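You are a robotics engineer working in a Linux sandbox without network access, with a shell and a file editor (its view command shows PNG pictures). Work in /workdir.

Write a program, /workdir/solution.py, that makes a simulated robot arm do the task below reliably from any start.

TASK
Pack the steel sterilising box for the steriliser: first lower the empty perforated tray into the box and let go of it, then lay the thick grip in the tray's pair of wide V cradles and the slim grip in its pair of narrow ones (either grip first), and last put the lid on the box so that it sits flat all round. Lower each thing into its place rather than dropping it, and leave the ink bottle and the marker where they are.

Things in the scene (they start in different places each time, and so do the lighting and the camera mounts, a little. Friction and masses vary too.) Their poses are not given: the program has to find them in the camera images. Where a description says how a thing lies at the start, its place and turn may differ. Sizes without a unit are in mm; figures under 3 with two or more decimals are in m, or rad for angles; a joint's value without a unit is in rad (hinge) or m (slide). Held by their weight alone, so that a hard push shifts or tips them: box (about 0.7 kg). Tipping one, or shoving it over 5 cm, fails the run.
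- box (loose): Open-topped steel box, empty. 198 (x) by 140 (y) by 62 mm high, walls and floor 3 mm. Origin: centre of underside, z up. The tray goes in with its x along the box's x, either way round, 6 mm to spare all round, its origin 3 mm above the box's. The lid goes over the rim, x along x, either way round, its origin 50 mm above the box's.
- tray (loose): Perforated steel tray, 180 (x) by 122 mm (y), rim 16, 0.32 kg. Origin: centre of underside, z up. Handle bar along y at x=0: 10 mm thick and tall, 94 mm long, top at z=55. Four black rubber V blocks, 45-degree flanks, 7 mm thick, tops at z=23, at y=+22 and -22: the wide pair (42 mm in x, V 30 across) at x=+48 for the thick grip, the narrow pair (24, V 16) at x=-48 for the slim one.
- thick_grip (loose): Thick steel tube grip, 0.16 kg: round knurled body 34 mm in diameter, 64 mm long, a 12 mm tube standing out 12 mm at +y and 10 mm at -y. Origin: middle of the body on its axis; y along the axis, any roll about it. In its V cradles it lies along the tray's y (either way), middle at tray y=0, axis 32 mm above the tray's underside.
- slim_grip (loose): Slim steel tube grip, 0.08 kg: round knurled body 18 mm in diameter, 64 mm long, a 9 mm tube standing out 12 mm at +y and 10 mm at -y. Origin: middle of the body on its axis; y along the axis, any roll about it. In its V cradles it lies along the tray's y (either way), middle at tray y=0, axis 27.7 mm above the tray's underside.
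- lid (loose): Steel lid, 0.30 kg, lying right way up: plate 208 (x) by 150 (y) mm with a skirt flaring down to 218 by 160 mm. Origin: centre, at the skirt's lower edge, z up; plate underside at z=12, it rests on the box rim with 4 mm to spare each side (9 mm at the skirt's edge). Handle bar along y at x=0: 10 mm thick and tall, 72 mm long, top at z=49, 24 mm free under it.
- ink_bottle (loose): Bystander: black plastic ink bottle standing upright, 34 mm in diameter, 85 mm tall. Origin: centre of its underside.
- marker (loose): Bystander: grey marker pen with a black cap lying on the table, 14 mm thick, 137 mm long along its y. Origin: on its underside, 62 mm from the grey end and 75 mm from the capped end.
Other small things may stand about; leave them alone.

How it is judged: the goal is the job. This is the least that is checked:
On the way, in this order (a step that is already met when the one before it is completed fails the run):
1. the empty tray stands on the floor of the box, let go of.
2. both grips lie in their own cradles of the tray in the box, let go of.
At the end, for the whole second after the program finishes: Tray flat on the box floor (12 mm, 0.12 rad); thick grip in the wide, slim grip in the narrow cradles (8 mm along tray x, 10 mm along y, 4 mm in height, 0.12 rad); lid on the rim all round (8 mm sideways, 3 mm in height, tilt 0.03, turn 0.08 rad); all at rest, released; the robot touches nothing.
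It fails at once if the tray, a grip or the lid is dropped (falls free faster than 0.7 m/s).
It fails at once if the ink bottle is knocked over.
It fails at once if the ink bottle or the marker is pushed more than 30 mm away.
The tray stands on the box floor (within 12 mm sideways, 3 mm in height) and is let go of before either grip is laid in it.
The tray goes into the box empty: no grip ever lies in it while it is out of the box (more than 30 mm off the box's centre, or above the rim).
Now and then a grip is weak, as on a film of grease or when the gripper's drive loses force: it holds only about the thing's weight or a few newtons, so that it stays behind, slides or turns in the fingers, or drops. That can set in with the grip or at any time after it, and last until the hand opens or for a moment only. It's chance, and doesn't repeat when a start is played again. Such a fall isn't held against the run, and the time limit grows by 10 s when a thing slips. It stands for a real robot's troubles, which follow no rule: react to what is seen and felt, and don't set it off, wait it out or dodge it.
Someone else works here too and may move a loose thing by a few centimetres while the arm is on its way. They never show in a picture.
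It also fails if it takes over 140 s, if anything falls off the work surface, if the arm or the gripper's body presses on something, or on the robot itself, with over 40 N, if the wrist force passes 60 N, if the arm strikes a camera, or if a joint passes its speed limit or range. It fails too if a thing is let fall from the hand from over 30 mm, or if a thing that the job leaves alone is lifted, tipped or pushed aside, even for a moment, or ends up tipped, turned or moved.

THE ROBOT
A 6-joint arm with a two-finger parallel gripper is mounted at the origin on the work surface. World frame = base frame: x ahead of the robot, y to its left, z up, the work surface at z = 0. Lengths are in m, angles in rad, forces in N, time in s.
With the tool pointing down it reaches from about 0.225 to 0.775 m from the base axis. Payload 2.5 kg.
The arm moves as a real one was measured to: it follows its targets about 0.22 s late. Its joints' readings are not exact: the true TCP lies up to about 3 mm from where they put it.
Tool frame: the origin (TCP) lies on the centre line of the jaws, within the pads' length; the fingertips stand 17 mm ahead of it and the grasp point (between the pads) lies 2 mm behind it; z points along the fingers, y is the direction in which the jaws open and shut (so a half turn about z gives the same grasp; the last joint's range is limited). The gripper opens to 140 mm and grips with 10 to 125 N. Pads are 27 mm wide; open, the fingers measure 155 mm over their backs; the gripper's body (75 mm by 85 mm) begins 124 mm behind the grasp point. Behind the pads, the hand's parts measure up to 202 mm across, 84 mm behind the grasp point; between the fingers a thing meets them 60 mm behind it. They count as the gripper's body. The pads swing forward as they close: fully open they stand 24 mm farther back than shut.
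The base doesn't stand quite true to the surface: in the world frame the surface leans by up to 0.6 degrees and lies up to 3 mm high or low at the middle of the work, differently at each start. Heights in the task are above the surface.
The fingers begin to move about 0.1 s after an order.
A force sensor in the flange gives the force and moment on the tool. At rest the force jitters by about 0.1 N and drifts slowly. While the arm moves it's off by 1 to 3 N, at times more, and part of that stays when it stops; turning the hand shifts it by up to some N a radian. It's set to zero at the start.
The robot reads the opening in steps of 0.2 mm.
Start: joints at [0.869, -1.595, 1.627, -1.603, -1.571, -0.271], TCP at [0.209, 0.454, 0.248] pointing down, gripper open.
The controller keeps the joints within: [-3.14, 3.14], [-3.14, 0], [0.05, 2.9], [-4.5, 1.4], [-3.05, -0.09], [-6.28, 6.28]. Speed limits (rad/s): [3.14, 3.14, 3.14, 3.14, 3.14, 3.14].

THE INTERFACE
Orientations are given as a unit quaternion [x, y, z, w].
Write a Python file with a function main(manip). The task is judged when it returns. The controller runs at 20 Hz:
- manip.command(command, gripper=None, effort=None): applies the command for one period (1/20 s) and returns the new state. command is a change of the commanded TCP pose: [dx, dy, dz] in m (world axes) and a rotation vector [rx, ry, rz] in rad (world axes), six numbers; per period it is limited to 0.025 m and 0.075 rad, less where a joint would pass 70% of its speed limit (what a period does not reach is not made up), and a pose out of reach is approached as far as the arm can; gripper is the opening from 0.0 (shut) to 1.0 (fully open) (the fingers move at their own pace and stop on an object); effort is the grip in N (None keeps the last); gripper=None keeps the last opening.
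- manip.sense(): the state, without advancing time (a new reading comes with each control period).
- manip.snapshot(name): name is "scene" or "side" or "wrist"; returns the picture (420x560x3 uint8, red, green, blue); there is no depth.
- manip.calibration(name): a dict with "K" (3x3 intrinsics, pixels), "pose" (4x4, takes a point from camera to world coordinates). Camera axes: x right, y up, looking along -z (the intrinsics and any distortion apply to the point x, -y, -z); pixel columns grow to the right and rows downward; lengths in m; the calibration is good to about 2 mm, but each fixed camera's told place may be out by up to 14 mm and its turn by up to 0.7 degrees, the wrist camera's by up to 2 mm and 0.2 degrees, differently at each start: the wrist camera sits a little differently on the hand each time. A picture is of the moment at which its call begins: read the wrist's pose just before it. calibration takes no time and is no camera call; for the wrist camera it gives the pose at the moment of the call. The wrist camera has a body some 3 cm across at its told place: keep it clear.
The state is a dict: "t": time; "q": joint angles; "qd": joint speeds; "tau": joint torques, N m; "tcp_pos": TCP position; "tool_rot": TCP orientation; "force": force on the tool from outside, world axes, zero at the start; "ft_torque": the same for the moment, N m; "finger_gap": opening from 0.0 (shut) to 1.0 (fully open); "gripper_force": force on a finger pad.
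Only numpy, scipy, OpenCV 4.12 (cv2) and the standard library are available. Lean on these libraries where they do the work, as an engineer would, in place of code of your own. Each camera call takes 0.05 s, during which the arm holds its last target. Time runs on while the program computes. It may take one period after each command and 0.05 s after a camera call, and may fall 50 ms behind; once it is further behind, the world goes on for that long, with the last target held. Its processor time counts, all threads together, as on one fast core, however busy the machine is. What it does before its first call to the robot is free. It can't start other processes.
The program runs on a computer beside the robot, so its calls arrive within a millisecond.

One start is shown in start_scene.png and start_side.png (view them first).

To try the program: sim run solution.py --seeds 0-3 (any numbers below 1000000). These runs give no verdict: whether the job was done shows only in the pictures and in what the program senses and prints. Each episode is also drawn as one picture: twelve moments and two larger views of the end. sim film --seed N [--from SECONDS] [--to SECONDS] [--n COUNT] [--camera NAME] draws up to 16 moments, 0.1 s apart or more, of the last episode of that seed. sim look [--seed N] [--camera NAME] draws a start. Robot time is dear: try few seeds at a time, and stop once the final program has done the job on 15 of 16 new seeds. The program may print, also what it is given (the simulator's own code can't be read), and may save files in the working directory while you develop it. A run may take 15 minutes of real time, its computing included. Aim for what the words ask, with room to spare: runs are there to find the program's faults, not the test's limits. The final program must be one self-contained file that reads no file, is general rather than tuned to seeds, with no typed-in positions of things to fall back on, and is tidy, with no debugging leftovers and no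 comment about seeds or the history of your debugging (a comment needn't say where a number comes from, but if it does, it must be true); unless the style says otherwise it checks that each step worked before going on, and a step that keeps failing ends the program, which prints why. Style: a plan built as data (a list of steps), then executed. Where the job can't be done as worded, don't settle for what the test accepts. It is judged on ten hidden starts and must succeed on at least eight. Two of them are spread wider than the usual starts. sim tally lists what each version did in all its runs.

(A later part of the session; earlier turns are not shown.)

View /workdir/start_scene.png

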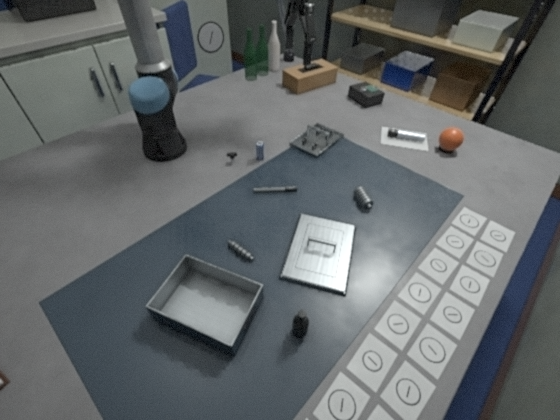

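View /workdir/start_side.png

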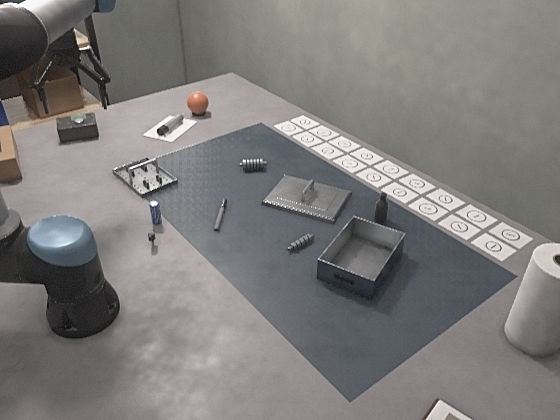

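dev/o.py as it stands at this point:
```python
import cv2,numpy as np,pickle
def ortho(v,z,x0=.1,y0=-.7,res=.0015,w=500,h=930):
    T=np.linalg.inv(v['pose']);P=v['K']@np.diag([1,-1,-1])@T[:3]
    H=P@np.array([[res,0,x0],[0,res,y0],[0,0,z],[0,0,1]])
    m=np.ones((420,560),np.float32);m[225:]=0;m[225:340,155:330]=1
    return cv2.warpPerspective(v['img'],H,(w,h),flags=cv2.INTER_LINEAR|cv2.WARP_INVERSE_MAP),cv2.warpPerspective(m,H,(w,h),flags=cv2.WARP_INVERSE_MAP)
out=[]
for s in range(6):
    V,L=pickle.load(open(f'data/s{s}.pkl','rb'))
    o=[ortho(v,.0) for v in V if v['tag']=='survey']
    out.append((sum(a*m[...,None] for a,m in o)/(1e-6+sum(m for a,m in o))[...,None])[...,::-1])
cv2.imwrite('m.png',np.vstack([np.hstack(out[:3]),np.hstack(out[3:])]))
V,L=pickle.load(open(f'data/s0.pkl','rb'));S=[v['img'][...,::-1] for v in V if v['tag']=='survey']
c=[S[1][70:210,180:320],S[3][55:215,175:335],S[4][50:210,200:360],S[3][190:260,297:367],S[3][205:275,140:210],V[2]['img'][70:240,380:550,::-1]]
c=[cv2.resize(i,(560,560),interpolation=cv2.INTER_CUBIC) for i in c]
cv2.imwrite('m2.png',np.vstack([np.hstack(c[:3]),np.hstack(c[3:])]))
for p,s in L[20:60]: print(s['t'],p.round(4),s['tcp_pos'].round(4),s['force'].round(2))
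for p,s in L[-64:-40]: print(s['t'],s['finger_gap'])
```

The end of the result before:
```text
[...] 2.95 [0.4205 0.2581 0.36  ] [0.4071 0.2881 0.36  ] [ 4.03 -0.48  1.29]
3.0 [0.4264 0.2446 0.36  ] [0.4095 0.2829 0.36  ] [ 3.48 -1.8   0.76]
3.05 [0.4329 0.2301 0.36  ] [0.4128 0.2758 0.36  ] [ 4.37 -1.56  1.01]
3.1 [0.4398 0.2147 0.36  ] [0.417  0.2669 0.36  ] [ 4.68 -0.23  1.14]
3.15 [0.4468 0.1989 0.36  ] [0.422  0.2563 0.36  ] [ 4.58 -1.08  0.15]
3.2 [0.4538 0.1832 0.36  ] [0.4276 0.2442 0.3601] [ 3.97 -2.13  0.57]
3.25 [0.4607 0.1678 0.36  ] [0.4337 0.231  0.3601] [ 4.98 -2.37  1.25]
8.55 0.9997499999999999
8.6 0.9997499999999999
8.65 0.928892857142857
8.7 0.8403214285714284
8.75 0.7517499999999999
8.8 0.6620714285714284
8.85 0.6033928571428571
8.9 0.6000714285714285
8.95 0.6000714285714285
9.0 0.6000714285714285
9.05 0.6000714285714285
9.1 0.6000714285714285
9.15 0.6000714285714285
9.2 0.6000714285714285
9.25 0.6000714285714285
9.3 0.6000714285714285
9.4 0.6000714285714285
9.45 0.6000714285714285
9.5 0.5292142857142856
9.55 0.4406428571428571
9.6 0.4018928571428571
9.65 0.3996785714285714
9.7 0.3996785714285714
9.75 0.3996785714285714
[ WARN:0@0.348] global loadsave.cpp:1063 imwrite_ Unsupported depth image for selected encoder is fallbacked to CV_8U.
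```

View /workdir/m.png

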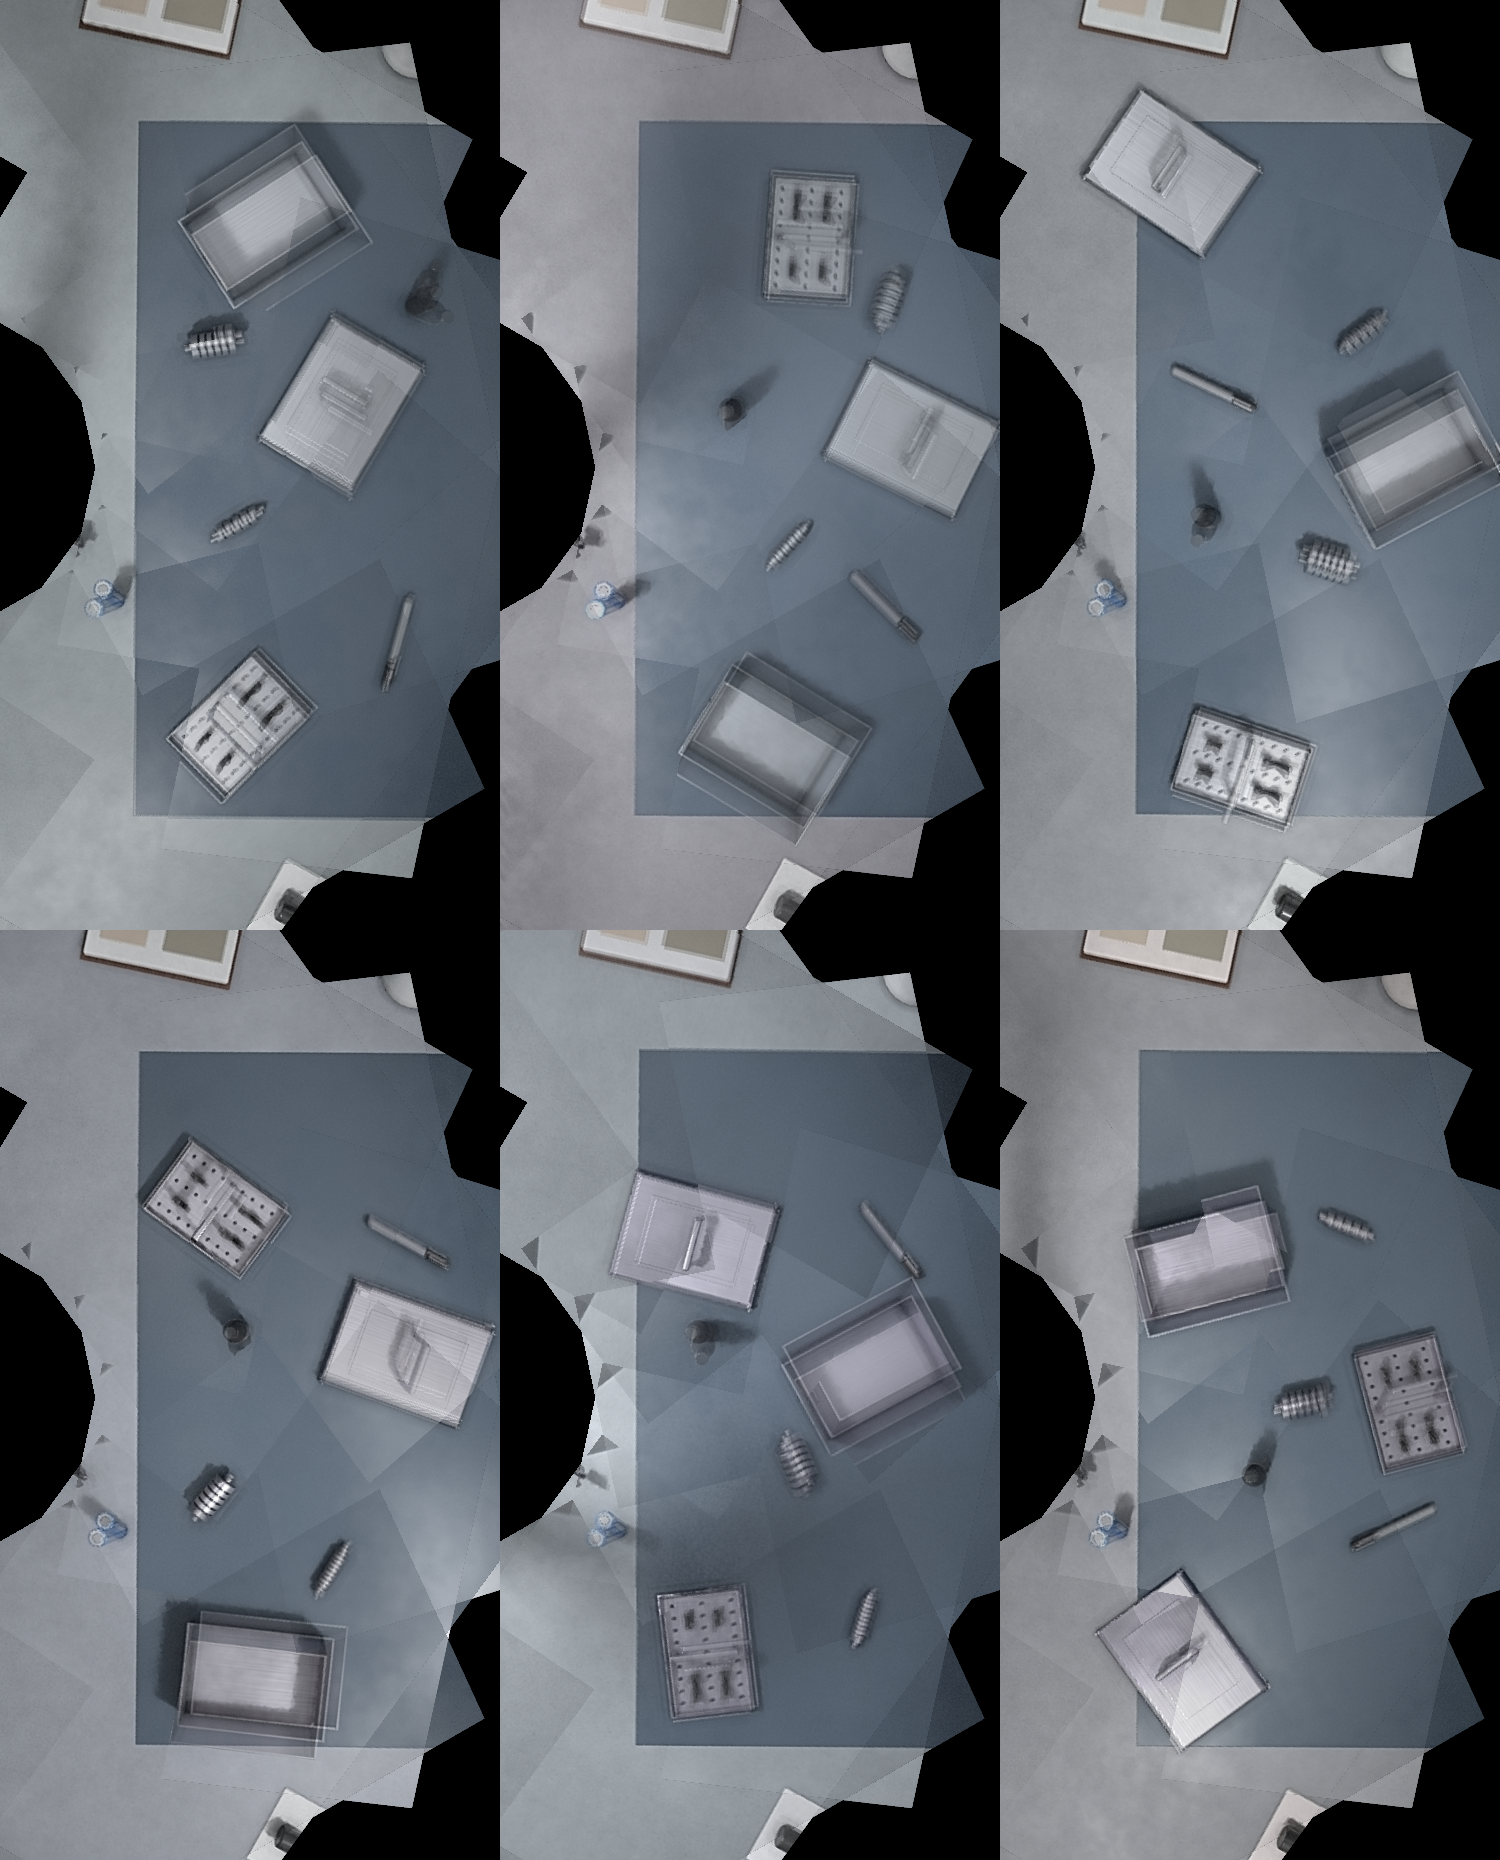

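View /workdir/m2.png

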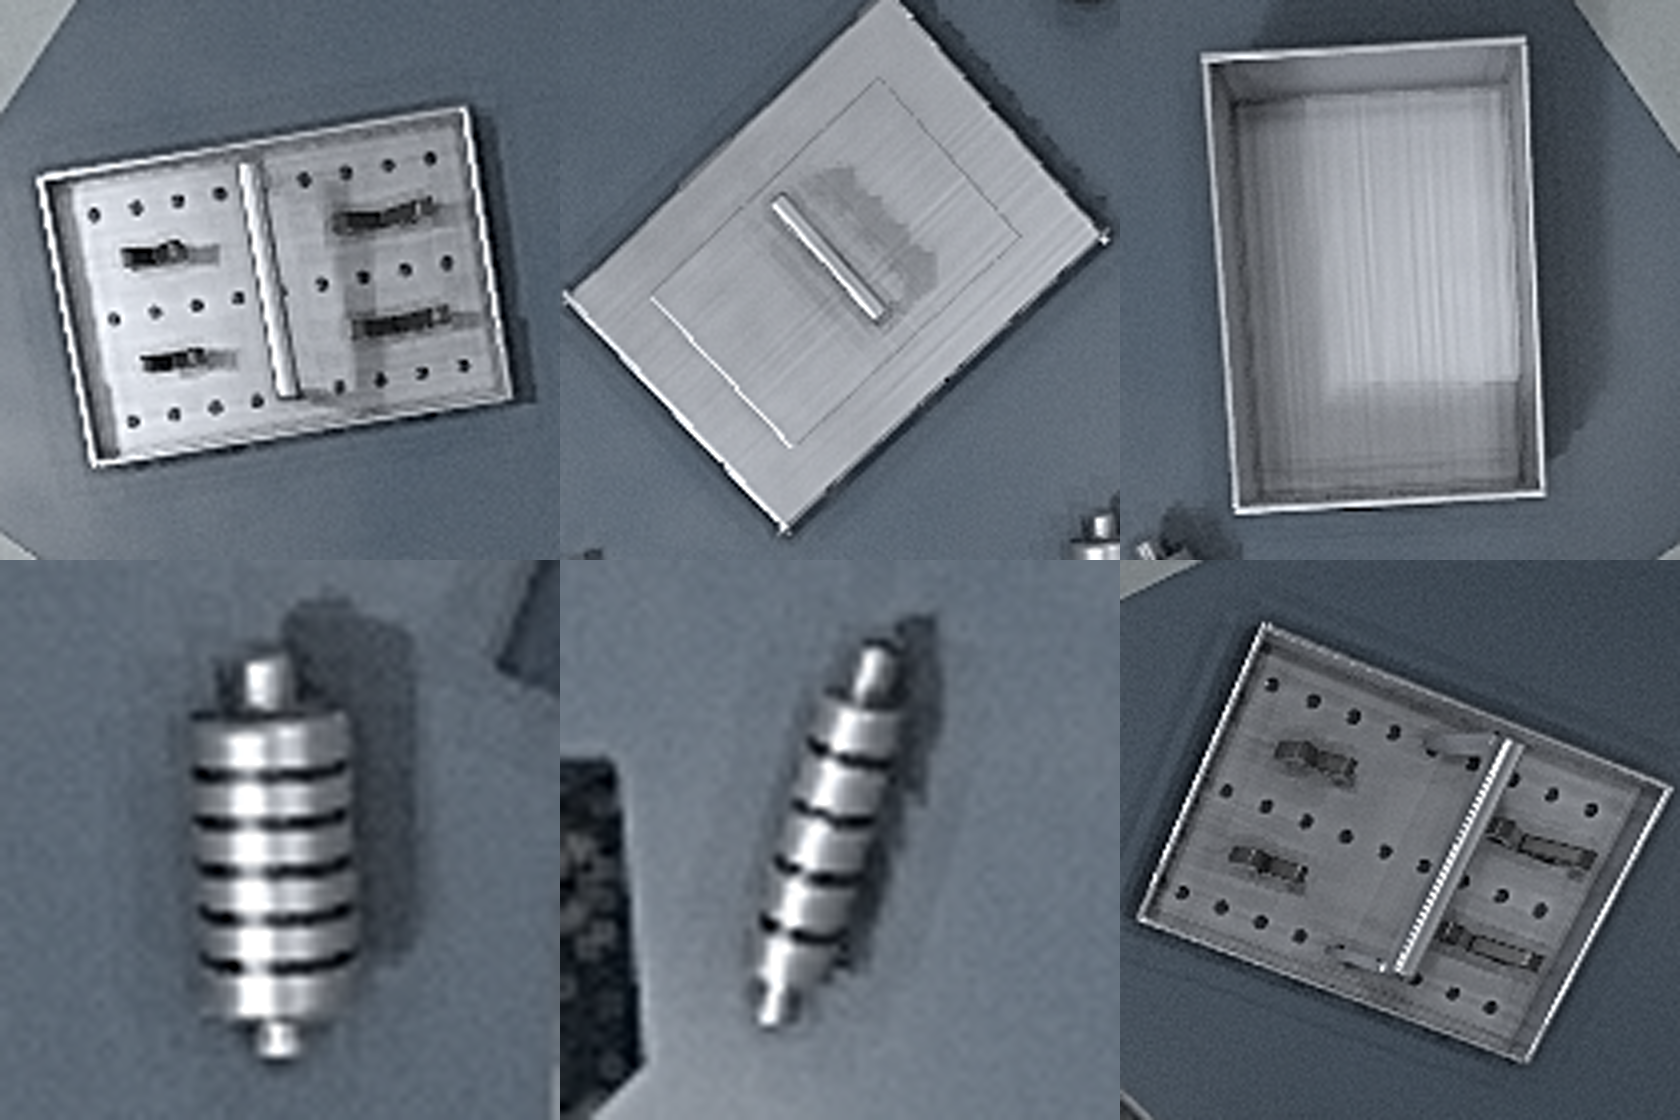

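```bash
cd /workdir; cat > dev/vision.py <<'E'
"""Pack the sterilising box: tray in, both grips into their cradles, lid on.

Things are found with the wrist camera by fitting edge models to its pictures.
They are set down by feel, and each placement is checked by eye before the next.
Poses are 4x4 matrices; units are m, rad, N and s unless a name or comment says mm.
"""
from dataclasses import dataclass
from functools import cached_property

import cv2
import numpy as np
from scipy.spatial.transform import Rotation

cv2.setNumThreads(1)
MM = 1e-3


# ---------------------------------------------------------------- geometry

def make_pose(position=(0, 0, 0), yaw=0.0, rotation=None):
    pose = np.eye(4)
    c, s = np.cos(yaw), np.sin(yaw)
    pose[:3, :3] = [[c, -s, 0], [s, c, 0], [0, 0, 1]] if rotation is None else rotation
    pose[:3, 3] = position
    return pose


def turn(rotvec):
    return make_pose(rotation=Rotation.from_rotvec(rotvec).as_matrix())


def transform(pose, points):
    return np.asarray(points) @ pose[:3, :3].T + pose[:3, 3]


def raised(pose, dz):
    return make_pose((0, 0, dz)) @ pose


def at_height(pose, z):
    return raised(pose, z - pose[2, 3])


def yaw_of(pose):
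    return np.arctan2(pose[1, 0], pose[0, 0])


def tilt_of(pose):
    return np.arccos(min(1.0, abs(pose[2, 2])))


def wrap(angle, period=2 * np.pi):
    return (angle + period / 2) % period - period / 2


def apart(a, b):
    """Horizontal distance between two poses."""
    return np.linalg.norm(a[:2, 3] - b[:2, 3])


HALF_TURN = make_pose(yaw=np.pi)
POINT_DOWN = turn((np.pi, 0, 0))


# ------------------------------------------------------------- edge models
#
# An edge model has one row per sample: point (3), direction along the edge (3),
# direction across it (3), kind, and the width of a line.

STEP, ANY_STEP, BRIGHT_LINE, DARK_LINE = range(4)   # a STEP brightens in the across direction


def segment(a, b, count, kind, width=0.0):
    """Samples of a level edge from a to b (mm); across points to its left."""
    a, b = np.array(a) * MM, np.array(b) * MM
    along = (b - a) / np.linalg.norm(b - a)
    return [[*(a + (b - a) * (i + 0.5) / count), *along, -along[1], along[0], 0, kind, width * MM]
            for i in range(count)]


def rectangle(x, y, z, spacing, kind, width=0.0):
    corners = [(x, -y, z), (x, y, z), (-x, y, z), (-x, -y, z)]
    rows = []
    for a, b in zip(corners, corners[1:] + corners[:1]):
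        rows += segment(a, b, round(np.linalg.norm(np.subtract(a, b)) / spacing), kind, width)
    return rows


def bar(half_width, half_length, z, count):
    """Both sides of a bar that lies along y."""
    return [row for x in (-half_width, half_width)
            for row in segment((x, -half_length, z), (x, half_length, z), count, ANY_STEP)]


def tray_holes():
    rows = []
    for x in np.arange(-4, 5) * 18:
        for y in (-45, 0, 45):
            if x:
                rows += segment((x - 1, y, 3), (x + 1, y, 3), 1, DARK_LINE, 5)
                rows += segment((x, y - 1, 3), (x, y + 1, 3), 1, DARK_LINE, 5)
    return rows


def tray_blocks():
    return [row for y in (-22, 22) for x0, x1, count in ((27, 69, 10), (-60, -36, 6))
            for row in segment((x0, y, 18), (x1, y, 18), count, DARK_LINE, 8)]


class Shape:
    """A thing's bounding box, its outline for searching and its edges for fitting."""

    rest = 0.0      # height of the origin above what the thing lies on
    is_round = False

    def __init__(self, size, outline, edges):
        self.size = np.array(size) * MM
        self.radius = np.hypot(*self.size[:2]) / 2
        self.outline = np.array(outline)
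        self.fixed_edges = np.array(edges)

    def edges(self, eye):
        return self.fixed_edges

    def corners(self, top=None):
        x, y, z = self.size
        return np.array([(i * x / 2, j * y / 2, k - self.rest)
                         for i in (-1, 1) for j in (-1, 1) for k in (0, top or z)])


class Rod(Shape):
    """A cylinder along y with dark rings; its origin lies on the axis."""

    is_round = True

    def __init__(self, diameter, length, rings=(), tube=0):
        r, half = diameter / 2, length / 2
        outline = bar(r, half, 0, round(length / 11))
        edges = bar(r, half, 0, round(length / 7))
        for y in rings:
            outline += segment((-r, y, 0.7 * r), (r, y, 0.7 * r), 4, DARK_LINE)
            for a in np.arcsin(np.linspace(-0.8, 0.8, 7)):
                edges.append([r * np.sin(a) * MM, y * MM, r * np.cos(a) * MM,
                              np.cos(a), 0, -np.sin(a), 0, 1, 0, DARK_LINE, 2 * MM])
        for end in (-1, 1) if tube else ():
            for x in (-tube / 2, tube / 2):
                stub = segment((x, end * (half + 3), 0), (x, end * (half + 10), 0), 2, ANY_STEP)
                outline += stub[:1]
                edges += stub
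        super().__init__((diameter, length + (24 if tube else 0), diameter), outline, edges)
        self.rest = r * MM

    def edges(self, eye):
        """The model rolled about its axis to face the eye."""
        roll = turn((0, np.arctan2(eye[0], eye[2]), 0))[:3, :3]
        rows = self.fixed_edges.copy()
        rows[:, :9] = (rows[:, :9].reshape(-1, 3) @ roll.T).reshape(-1, 9)
        return rows


SHAPES = {
    "box": Shape((198, 140, 62), rectangle(97.5, 68.5, 62, 16, ANY_STEP),
                 rectangle(97.5, 68.5, 62, 6, BRIGHT_LINE, 3)),
    "tray": Shape((180, 122, 55), rectangle(89, 60, 16, 16, ANY_STEP) + bar(4, 45, 52, 4),
                  rectangle(89, 60, 16, 8, BRIGHT_LINE, 2) + tray_holes() + tray_blocks()),
    "lid": Shape((218, 160, 49), rectangle(105, 76, 14, 16, ANY_STEP) + bar(4, 34, 46, 4),
                 rectangle(104, 75, 14, 7, STEP) + rectangle(72, 45, 15, 14, DARK_LINE, 1)
                 + bar(5, 34, 46, 8)),
    "thick_grip": Rod(34, 64, rings=(-21, -10.5, 0, 10.5, 21), tube=12),
    "slim_grip": Rod(18, 64, rings=(-21, -7, 7, 21), tube=9),
    "marker": Rod(14, 137),
}


# ------------------------------------------------------------------ vision

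class View:
    """A wrist picture with its projection and the part of it that the hand leaves free."""

    def __init__(self, image, calibration, tool, opening):
        self.grey = cv2.cvtColor(image, cv2.COLOR_RGB2GRAY).astype(np.float32)
        self.tool = tool
        camera = np.array(calibration["pose"])
        self.eye = camera[:3, 3]
        self.focal = calibration["K"][0][0]
        self.matrix = np.array(calibration["K"]) @ np.diag([1, -1, -1]) @ np.linalg.inv(camera)[:3]
        self.free = np.ones(self.grey.shape, np.uint8)
        half = opening / 2 / MM - 2
        tip = 19 - 24 * (opening / 0.14) ** 3
        for side in (-1, 1):
            finger = [(16, half, tip), (16, half + 12, tip), (20, half + 45, tip - 60),
                      (20, 130, -110), (-20, 130, -130), (-16, half, tip)]
            link = [(-16, half, tip - 45), (16, half, tip - 55), (20, 5, -115),
                    (-20, 0, -140), (-20, 130, -130)]
            palm = [(40, 0, -122), (40, 45, -122), (0, 45, -140), (0, 0, -140)]
            for part in (finger, link, palm):
                self.hide(transform(tool, np.array(part) * (MM, side * MM, MM)))

    def project(self, points):
        """Pixels and depths of world points."""
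        h = points @ self.matrix[:, :3].T + self.matrix[:, 3]
        depth = np.maximum(h[..., 2], 1e-3)
        return h[..., :2] / depth[..., None], depth

    def hide(self, points):
        """Mask off the convex hull of some world points."""
        hull = cv2.convexHull(self.project(points)[0].astype(np.int32))
        cv2.fillConvexPoly(self.free, hull, 0)
        cv2.polylines(self.free, [hull], True, 0, 9)

    def sees(self, pixels):
        height, width = self.free.shape
        u, v = np.round(pixels).astype(int).T
        inside = (u > 3) & (u < width - 4) & (v > 3) & (v < height - 4)
        return inside & (self.free[v.clip(0, height - 1), u.clip(0, width - 1)] > 0)

    @cached_property
    def directions(self):
        """Edge strength (0 to 1) times cos and sin of twice the edge normal's world heading."""
        log = cv2.GaussianBlur(np.log(self.grey + 15), (0, 0), 0.8)
        gu, gv = (cv2.Sobel(log, cv2.CV_32F, i, 1 - i, scale=1 / 8) for i in (1, 0))
        v, u = np.indices(log.shape, np.float32)
        gw = -gu * u - gv * v
        m = self.matrix.astype(np.float32)
        nx, ny = (gu * m[0, i] + gv * m[1, i] + gw * m[2, i] for i in (0, 1))
        power = gu * gu + gv * gv
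        gain = self.free * power / (power + 0.04 ** 2) / (nx * nx + ny * ny + 1e-9)
        return cv2.GaussianBlur(cv2.merge([(nx * nx - ny * ny) * gain, 2 * nx * ny * gain]), (0, 0), 1.3)

    def on_plane(self, image, grid, z):
        """An image of this view resampled on a level grid at height z."""
        plane = np.array([[grid.cell, 0, grid.x], [0, grid.cell, grid.y], [0, 0, z], [0, 0, 1]])
        return cv2.warpPerspective(image, self.matrix @ plane, (grid.nx, grid.ny),
                                   flags=cv2.INTER_LINEAR | cv2.WARP_INVERSE_MAP)


@dataclass
class Grid:
    x: float
    y: float
    nx: int
    ny: int
    cell = 3 * MM

    @classmethod
    def around(cls, centre, reach_x, reach_y):
        return cls(centre[0] - reach_x, centre[1] - reach_y,
                   int(2 * reach_x / cls.cell) + 1, int(2 * reach_y / cls.cell) + 1)

    def padded(self, n):
        return Grid(self.x - n * self.cell, self.y - n * self.cell, self.nx + 2 * n, self.ny + 2 * n)

    def place(self, column, row):
        return self.x + column * self.cell, self.y + row * self.cell


def search(shape, views, grid, z, count):
    """The level poses at height z at which the shape's outline matches the views best."""
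    pad = int(shape.radius / grid.cell) + 2
    wide = grid.padded(pad)
    heights, layer_of = np.unique(shape.outline[:, 2].round(4), return_inverse=True)
    layers = []
    for height in heights + z:
        total = sum(view.on_plane(view.directions, wide, height) for view in views)
        seen = sum(view.on_plane(view.free, wide, height) for view in views)
        layers.append([channel / (seen + np.float32(0.3)) for channel in cv2.split(total)])
    best = np.full((grid.ny, grid.nx), -np.inf, np.float32)
    best_yaw = np.zeros_like(best)
    for yaw in np.linspace(0, np.pi, int(shape.radius * 600), endpoint=False):
        match = [cv2.addWeighted(c, np.cos(2 * yaw), s, np.sin(2 * yaw), 0) for c, s in layers]
        cells = np.round(transform(make_pose(yaw=yaw), shape.outline[:, :3]) / grid.cell).astype(int) + pad
        score = np.zeros_like(best)
        for (i, j, _), layer, along_y in zip(cells, layer_of, np.abs(shape.outline[:, 4]) > 0.5):
            (np.add if along_y else np.subtract)(score, match[layer][j:j + grid.ny, i:i + grid.nx], out=score)
        best_yaw[score > best] = yaw
        np.maximum(best, score, out=best)
    poses = []
    for _ in range(count):
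        column, row = cv2.minMaxLoc(best)[3]
        poses.append(make_pose((*grid.place(column, row), z), float(best_yaw[row, column])))
        cv2.circle(best, (column, row), 7, -1e3, -1)
    return poses


def match_edges(shape, pose, view, reach):
    """Look across each visible model edge, up to reach pixels, for its image.

    Returns the world points, image normals, offsets in pixels and contrasts.
    """
    rows = shape.edges(transform(np.linalg.inv(pose), view.eye))
    points = transform(pose, rows[:, :3])
    pixels, depth = view.project(points)
    seen = view.sees(pixels)
    rows, points, pixels, depth = rows[seen], points[seen], pixels[seen], depth[seen]
    if not len(rows):
        return points, pixels, depth, depth
    along, across = (view.project(points + MM * rows[:, i:i + 3] @ pose[:3, :3].T)[0] - pixels for i in (3, 6))
    along /= np.linalg.norm(along, axis=1, keepdims=True) + 1e-12
    normal = along[:, ::-1] * (1, -1)
    normal[np.sum(normal * across, axis=1) < 0] *= -1
    kind = rows[:, 9:10]
    half = np.where(kind >= BRIGHT_LINE, np.maximum(0.8, rows[:, 10:] * view.focal / depth[:, None] / 2), 0)
    offsets = np.arange(-reach - 0.5, reach + 0.6, 0.5)

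    def profile(shift):
        at = pixels[:, None] + (offsets + shift)[..., None] * normal[:, None]
        return sum(cv2.remap(view.grey, (at + k * along[:, None]).astype(np.float32), None,
                             cv2.INTER_LINEAR, borderMode=cv2.BORDER_REPLICATE) for k in (-1, 0, 1)) / 3

    a, b, c, d = (profile(shift) for shift in (-half - 0.8, -half + 0.8, half - 0.8, half + 0.8))
    sign = np.where(kind == DARK_LINE, -1, 1)
    rise, fall = sign * (b - a), sign * (c - d)
    line = 0.3 * np.maximum(rise, fall) + 0.7 * np.minimum(rise, fall)
    response = np.select([kind == STEP, kind == ANY_STEP], [rise, np.abs(rise)], line)
    response /= a.mean(axis=1, keepdims=True) + 20
    left, mid, right = response[:, :-2], response[:, 1:-1], response[:, 2:]
    merit = np.sqrt(mid.clip(0)) * ((mid >= left) & (mid >= right)) * (1 - 0.5 * (offsets[1:-1] / reach) ** 2)
    peak = np.arange(len(rows)), merit.argmax(axis=1)
    bend = np.minimum(left[peak] - 2 * mid[peak] + right[peak], -1e-6)
    offset = offsets[1:-1][peak[1]] + (0.25 * (left[peak] - right[peak]) / bend).clip(-0.25, 0.25)
    return points, normal, offset, np.where(merit[peak] > 0, mid[peak], 0)


@dataclass
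class Fit:
    pose: np.ndarray
    score: float     # share of the visible model edges that the pictures confirm
    seen: float      # visible edge samples over all views, in whole models


def fit(shape, views, start, z_slack=3 * MM, tilt_slack=0.003, reaches=(5, 4, 3, 2, 2)):
    """Refine a pose by robust least squares; the slacks tie height and tilt to the start's."""
    pose = start.copy()
    stiffness = 1 / np.array([0.05, 0.05, z_slack / 3, tilt_slack / 3, tilt_slack / 3, 0.5]) ** 2
    moved = np.zeros(6)
    for reach in reaches:
        jacobians, offsets, contrasts = [], [], []
        for view in views:
            points, normal, offset, contrast = match_edges(shape, pose, view, reach)
            pixels, depth = view.project(points)
            m = view.matrix[:, :3]
            push = (normal @ m[:2] - np.sum(normal * pixels, axis=1)[:, None] * m[2]) / depth[:, None]
            jacobians.append(np.hstack([push, np.cross(points - pose[:3, 3], push)]))
            offsets.append(offset)
            contrasts.append(contrast)
        jacobian, offset = np.vstack(jacobians), np.concatenate(offsets)
        if len(offset) < 10:
            return Fit(pose, 0.0, 0.0)
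        trust = ((np.concatenate(contrasts) - 0.02) / 0.08).clip(0, 1)
        residual = offset
        for scale in (reach, reach / 2, reach / 4, reach / 4):
            weighted = jacobian.T * (trust / (1 + (residual / scale) ** 2))
            step = np.linalg.solve(weighted @ jacobian + np.diag(stiffness), weighted @ offset - stiffness * moved)
            residual = offset - jacobian @ step
        moved += step
        pose = make_pose(pose[:3, 3] + step[:3], rotation=(turn(step[3:]) @ pose)[:3, :3])
    confirmed = np.sum(trust * np.exp(-(residual / 0.9) ** 4))
    return Fit(pose, confirmed / (len(offset) + 6), len(offset) / len(shape.fixed_edges))
E
cat > dev/t1.py <<'E'
import sys,pickle,time; sys.path.insert(0,'dev')
from vision import *
def mk(v):
    s=v['state'];return View(v['img'],v,make_pose(s['tcp_pos'],rotation=Rotation.from_quat(s['tool_rot']).as_matrix()),s['finger_gap']*.14)
if __name__=='__main__':
  R={}
  for s in range(6):
    V,L=pickle.load(open(f'data/s{s}.pkl','rb'))
    vs=[mk(v) for v in V if v['tag']=='survey']
    for n,sh in SHAPES.items():
        t=time.time();c=search(sh,vs,Grid.around((.47,0),.37,.66),sh.rest,5);t1=time.time()
        f=[fit(sh,vs,p) for p in c]
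        print(s,n,'%.2f %.2f'%(t1-t,time.time()-t1),' | '.join('%.0f %.0f %.1f s%.2f n%.1f'%(*(x.pose[:3,3]*1e3),x.score,x.seen) for x in f))
        R[s,n]=max(f,key=lambda x:x.score).pose
  pickle.dump(R,open('data/R.pkl','wb'))
  ims=[]
  for v in V[-6:]:
    w=mk(v);i=v['img'][...,::-1].copy();i[w.free==0,2]=150;ims.append(i)
  cv2.imwrite('m.png',np.vstack([np.hstack(ims[:3]),np.hstack(ims[3:])]))
E
OMP_NUM_THREADS=1 python3 dev/t1.py
```

View /workdir/m.png

```text
0 box 0.16 0.07 494 -360 2.2 s0.81 n2.8 | 474 -347 2.2 s0.62 n2.7 | 509 -370 2.2 s0.56 n3.1 | 482 -378 0.3 s0.29 n2.8 | 506 -341 0.4 s0.24 n2.9
0 tray 0.14 0.09 459 384 4.2 s0.69 n3.0 | 605 -113 1.7 s0.29 n3.5 | 628 -100 1.4 s0.29 n3.6 | 613 -74 1.1 s0.28 n3.6 | 590 -88 1.0 s0.24 n3.4
0 lid 0.18 0.09 609 -94 3.4 s0.53 n3.4 | 506 -367 3.1 s0.21 n3.1 | 624 -119 3.1 s0.35 n3.4 | 595 -69 2.8 s0.34 n3.3 | 466 396 -1.1 s0.27 n3.0
0 thick_grip 0.07 0.05 421 -192 16.7 s0.71 n1.6 | 534 646 17.0 s0.31 n0.9 | 490 290 17.1 s0.26 n3.1 | 367 413 16.9 s0.25 n2.2 | 429 470 16.6 s0.22 n3.0
0 slim_grip 0.07 0.05 419 -197 9.2 s0.42 n1.8 | 527 650 8.9 s0.32 n1.3 | 492 349 9.6 s0.36 n3.1 | 455 78 9.3 s0.63 n1.5 | 505 390 9.1 s0.39 n3.0
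0 marker 0.05 0.04 695 258 7.5 s0.63 n3.6 | 292 -647 7.1 s0.63 n2.0 | 322 -641 7.1 s0.62 n2.0 | 349 -635 7.1 s0.65 n2.0 | 669 -188 7.5 s0.52 n3.4
1 box 0.13 0.07 496 407 1.3 s0.89 n3.0 | 471 392 1.4 s0.59 n2.7 | 511 383 0.4 s0.32 n3.0 | 519 422 1.2 s0.51 n3.0 | 695 -33 -0.7 s0.20 n3.1
1 tray 0.14 0.09 561 -342 0.9 s0.76 n3.7 | 708 -59 -0.8 s0.28 n3.6 | 696 -36 0.6 s0.27 n3.7 | 731 -48 -0.2 s0.24 n3.4 | 719 -24 0.9 s0.25 n3.5
1 lid 0.18 0.09 713 -42 2.1 s0.65 n3.3 | 514 401 1.8 s0.26 n3.1 | 686 -56 2.3 s0.39 n3.5 | 503 419 1.6 s0.23 n3.0 | 702 -18 1.3 s0.35 n3.5
1 thick_grip 0.07 0.06 675 -247 18.3 s0.74 n3.4 | 533 646 17.0 s0.20 n0.9 | 604 -384 17.2 s0.30 n3.2 | 629 -263 16.9 s0.24 n4.0 | 557 -386 16.8 s0.23 n3.4
1 slim_grip 0.07 0.05 526 647 9.0 s0.23 n1.4 | 674 -259 8.8 s0.44 n3.9 | 426 -661 9.0 s0.22 n2.0 | 583 -256 9.5 s0.23 n4.0 | 458 -106 9.1 s0.27 n1.5
1 marker 0.05 0.05 673 207 7.5 s0.56 n3.8 | 687 223 7.7 s0.51 n3.6 | 658 192 7.5 s0.49 n3.9 | 504 -345 6.3 s0.51 n3.8 | 364 -629 7.0 s0.38 n2.0
2 box 0.13 0.06 705 -11 -0.3 s0.75 n3.0 | 351 -441 -1.9 s0.39 n2.3 | 682 1 -0.7 s0.53 n3.2 | 368 -430 -1.5 s0.30 n2.4 | 386 -417 -1.6 s0.28 n2.5
2 tray 0.14 0.07 462 449 2.1 s0.75 n3.0 | 375 -444 -0.8 s0.31 n2.7 | 360 -422 -0.8 s0.26 n2.5 | 339 -437 -0.5 s0.22 n2.4 | 354 -458 -0.4 s0.25 n2.6
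2 lid 0.18 0.08 357 -440 -0.0 s0.61 n2.5 | 470 466 2.0 s0.33 n2.9 | 342 -419 -0.2 s0.40 n2.3 | 708 -15 5.0 s0.21 n3.4 | 383 -422 1.7 s0.35 n2.6
2 thick_grip 0.07 0.05 457 404 17.1 s0.38 n3.0 | 591 141 18.4 s0.61 n3.7 | 447 442 16.4 s0.35 n3.0 | 461 -97 16.9 s0.29 n1.4 | 536 642 16.9 s0.26 n0.9
2 slim_grip 0.06 0.05 639 -200 9.7 s0.56 n3.9 | 530 650 9.0 s0.31 n1.1 | 502 633 9.1 s0.33 n1.8 | 594 135 9.1 s0.49 n3.6 | 465 396 9.2 s0.38 n3.0
2 marker 0.05 0.05 469 385 5.7 s0.68 n3.0 | 493 393 6.4 s0.60 n3.0 | 439 503 7.8 s0.60 n3.0 | 264 -504 7.9 s0.53 n2.0 | 460 510 7.3 s0.61 n3.0
3 box 0.13 0.06 480 416 -0.9 s0.88 n2.9 | 450 412 -1.6 s0.58 n2.7 | 483 384 1.2 s0.36 n2.8 | 492 417 -1.3 s0.60 n2.9 | 430 410 -1.6 s0.50 n2.6
3 tray 0.14 0.09 423 -283 -1.4 s0.85 n2.3 | 697 -82 -0.8 s0.25 n3.6 | 688 -57 -2.3 s0.25 n3.7 | 722 -73 0.0 s0.25 n3.4 | 714 -47 -2.0 s0.25 n3.6
3 lid 0.17 0.08 706 -66 1.6 s0.59 n3.4 | 677 -76 1.8 s0.41 n3.5 | 481 410 2.6 s0.28 n3.0 | 404 -279 0.1 s0.49 n1.9 | 734 -56 1.8 s0.39 n3.1
3 thick_grip 0.07 0.04 375 -374 17.1 s0.27 n2.4 | 442 -217 16.6 s0.31 n2.0 | 327 -309 16.9 s0.32 n1.4 | 530 648 16.9 s0.26 n0.9 | 490 -228 16.9 s0.23 n2.3
3 slim_grip 0.06 0.05 593 257 9.7 s0.63 n4.0 | 531 655 9.0 s0.25 n0.9 | 511 634 8.9 s0.34 n1.6 | 525 606 8.9 s0.26 n2.1 | 374 457 8.6 s0.38 n2.7
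3 marker 0.05 0.06 709 -231 6.4 s0.58 n3.3 | 601 -99 8.8 s0.49 n4.2 | 608 -119 9.0 s0.53 n4.2 | 728 -220 6.6 s0.51 n3.1 | 313 -639 7.0 s0.35 n2.0
4 box 0.13 0.07 643 -42 0.2 s0.80 n3.1 | 624 -32 -0.1 s0.58 n3.1 | 655 -21 1.6 s0.29 n3.0 | 662 -52 -0.0 s0.51 n3.3 | 631 -65 1.5 s0.28 n3.1
4 tray 0.13 0.07 410 381 1.1 s0.76 n2.6 | 433 -209 -0.2 s0.15 n1.6 | 408 -246 0.4 s0.27 n1.7 | 400 292 1.4 s0.38 n1.9 | 640 -45 0.0 s0.16 n3.8
4 lid 0.18 0.07 392 -237 0.8 s0.57 n1.4 | 659 -35 -0.7 s0.23 n3.6 | 395 370 0.9 s0.37 n2.3 | 398 396 1.9 s0.31 n2.5 | 421 367 0.5 s0.34 n2.5
4 thick_grip 0.07 0.05 544 100 16.9 s0.75 n3.0 | 550 120 16.5 s0.51 n3.0 | 702 -188 16.9 s0.25 n3.0 | 369 372 16.9 s0.29 n2.0 | 457 422 16.7 s0.32 n3.0
4 slim_grip 0.07 0.05 640 329 8.8 s0.69 n3.6 | 419 417 9.0 s0.29 n3.0 | 331 309 9.3 s0.44 n1.3 | 380 299 9.0 s0.35 n1.3 | 365 373 8.8 s0.34 n2.0
4 marker 0.05 0.04 681 -233 7.5 s0.53 n3.5 | 325 -643 6.9 s0.39 n2.0 | 298 -649 6.9 s0.41 n2.0 | 367 -634 7.0 s0.40 n2.0 | 497 -204 7.6 s0.50 n2.8
5 box 0.13 0.05 413 -206 -2.4 s0.79 n1.4 | 379 386 -1.2 s0.27 n2.0 | 365 397 -1.2 s0.35 n2.0 | 437 -213 -2.1 s0.41 n1.7 | 448 -186 -1.7 s0.49 n1.6
5 tray 0.14 0.07 709 9 -1.9 s0.69 n3.6 | 391 397 -0.1 s0.29 n2.5 | 370 413 -1.1 s0.25 n2.5 | 375 374 0.3 s0.23 n2.2 | 353 389 -0.3 s0.19 n2.2
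5 lid 0.18 0.07 373 393 1.3 s0.55 n2.2 | 390 418 1.6 s0.36 n2.5 | 722 4 1.0 s0.27 n3.4 | 362 378 1.2 s0.39 n2.0 | 431 475 1.1 s0.24 n2.7
5 thick_grip 0.07 0.05 553 3 17.8 s0.55 n3.1 | 687 95 16.9 s0.32 n3.1 | 639 206 16.8 s0.21 n4.0 | 484 111 16.9 s0.29 n1.6 | 537 643 17.1 s0.28 n0.9
5 slim_grip 0.06 0.05 531 649 8.9 s0.27 n1.1 | 619 -256 5.3 s0.60 n4.0 | 720 46 8.6 s0.37 n3.6 | 553 6 9.0 s0.44 n3.0 | 489 89 9.1 s0.25 n1.8
5 marker 0.05 0.05 688 194 5.1 s0.55 n3.5 | 654 27 6.6 s0.46 n4.0 | 648 3 6.5 s0.49 n4.0 | 307 -641 6.9 s0.39 n2.0 | 662 47 6.2 s0.73 n3.9
```

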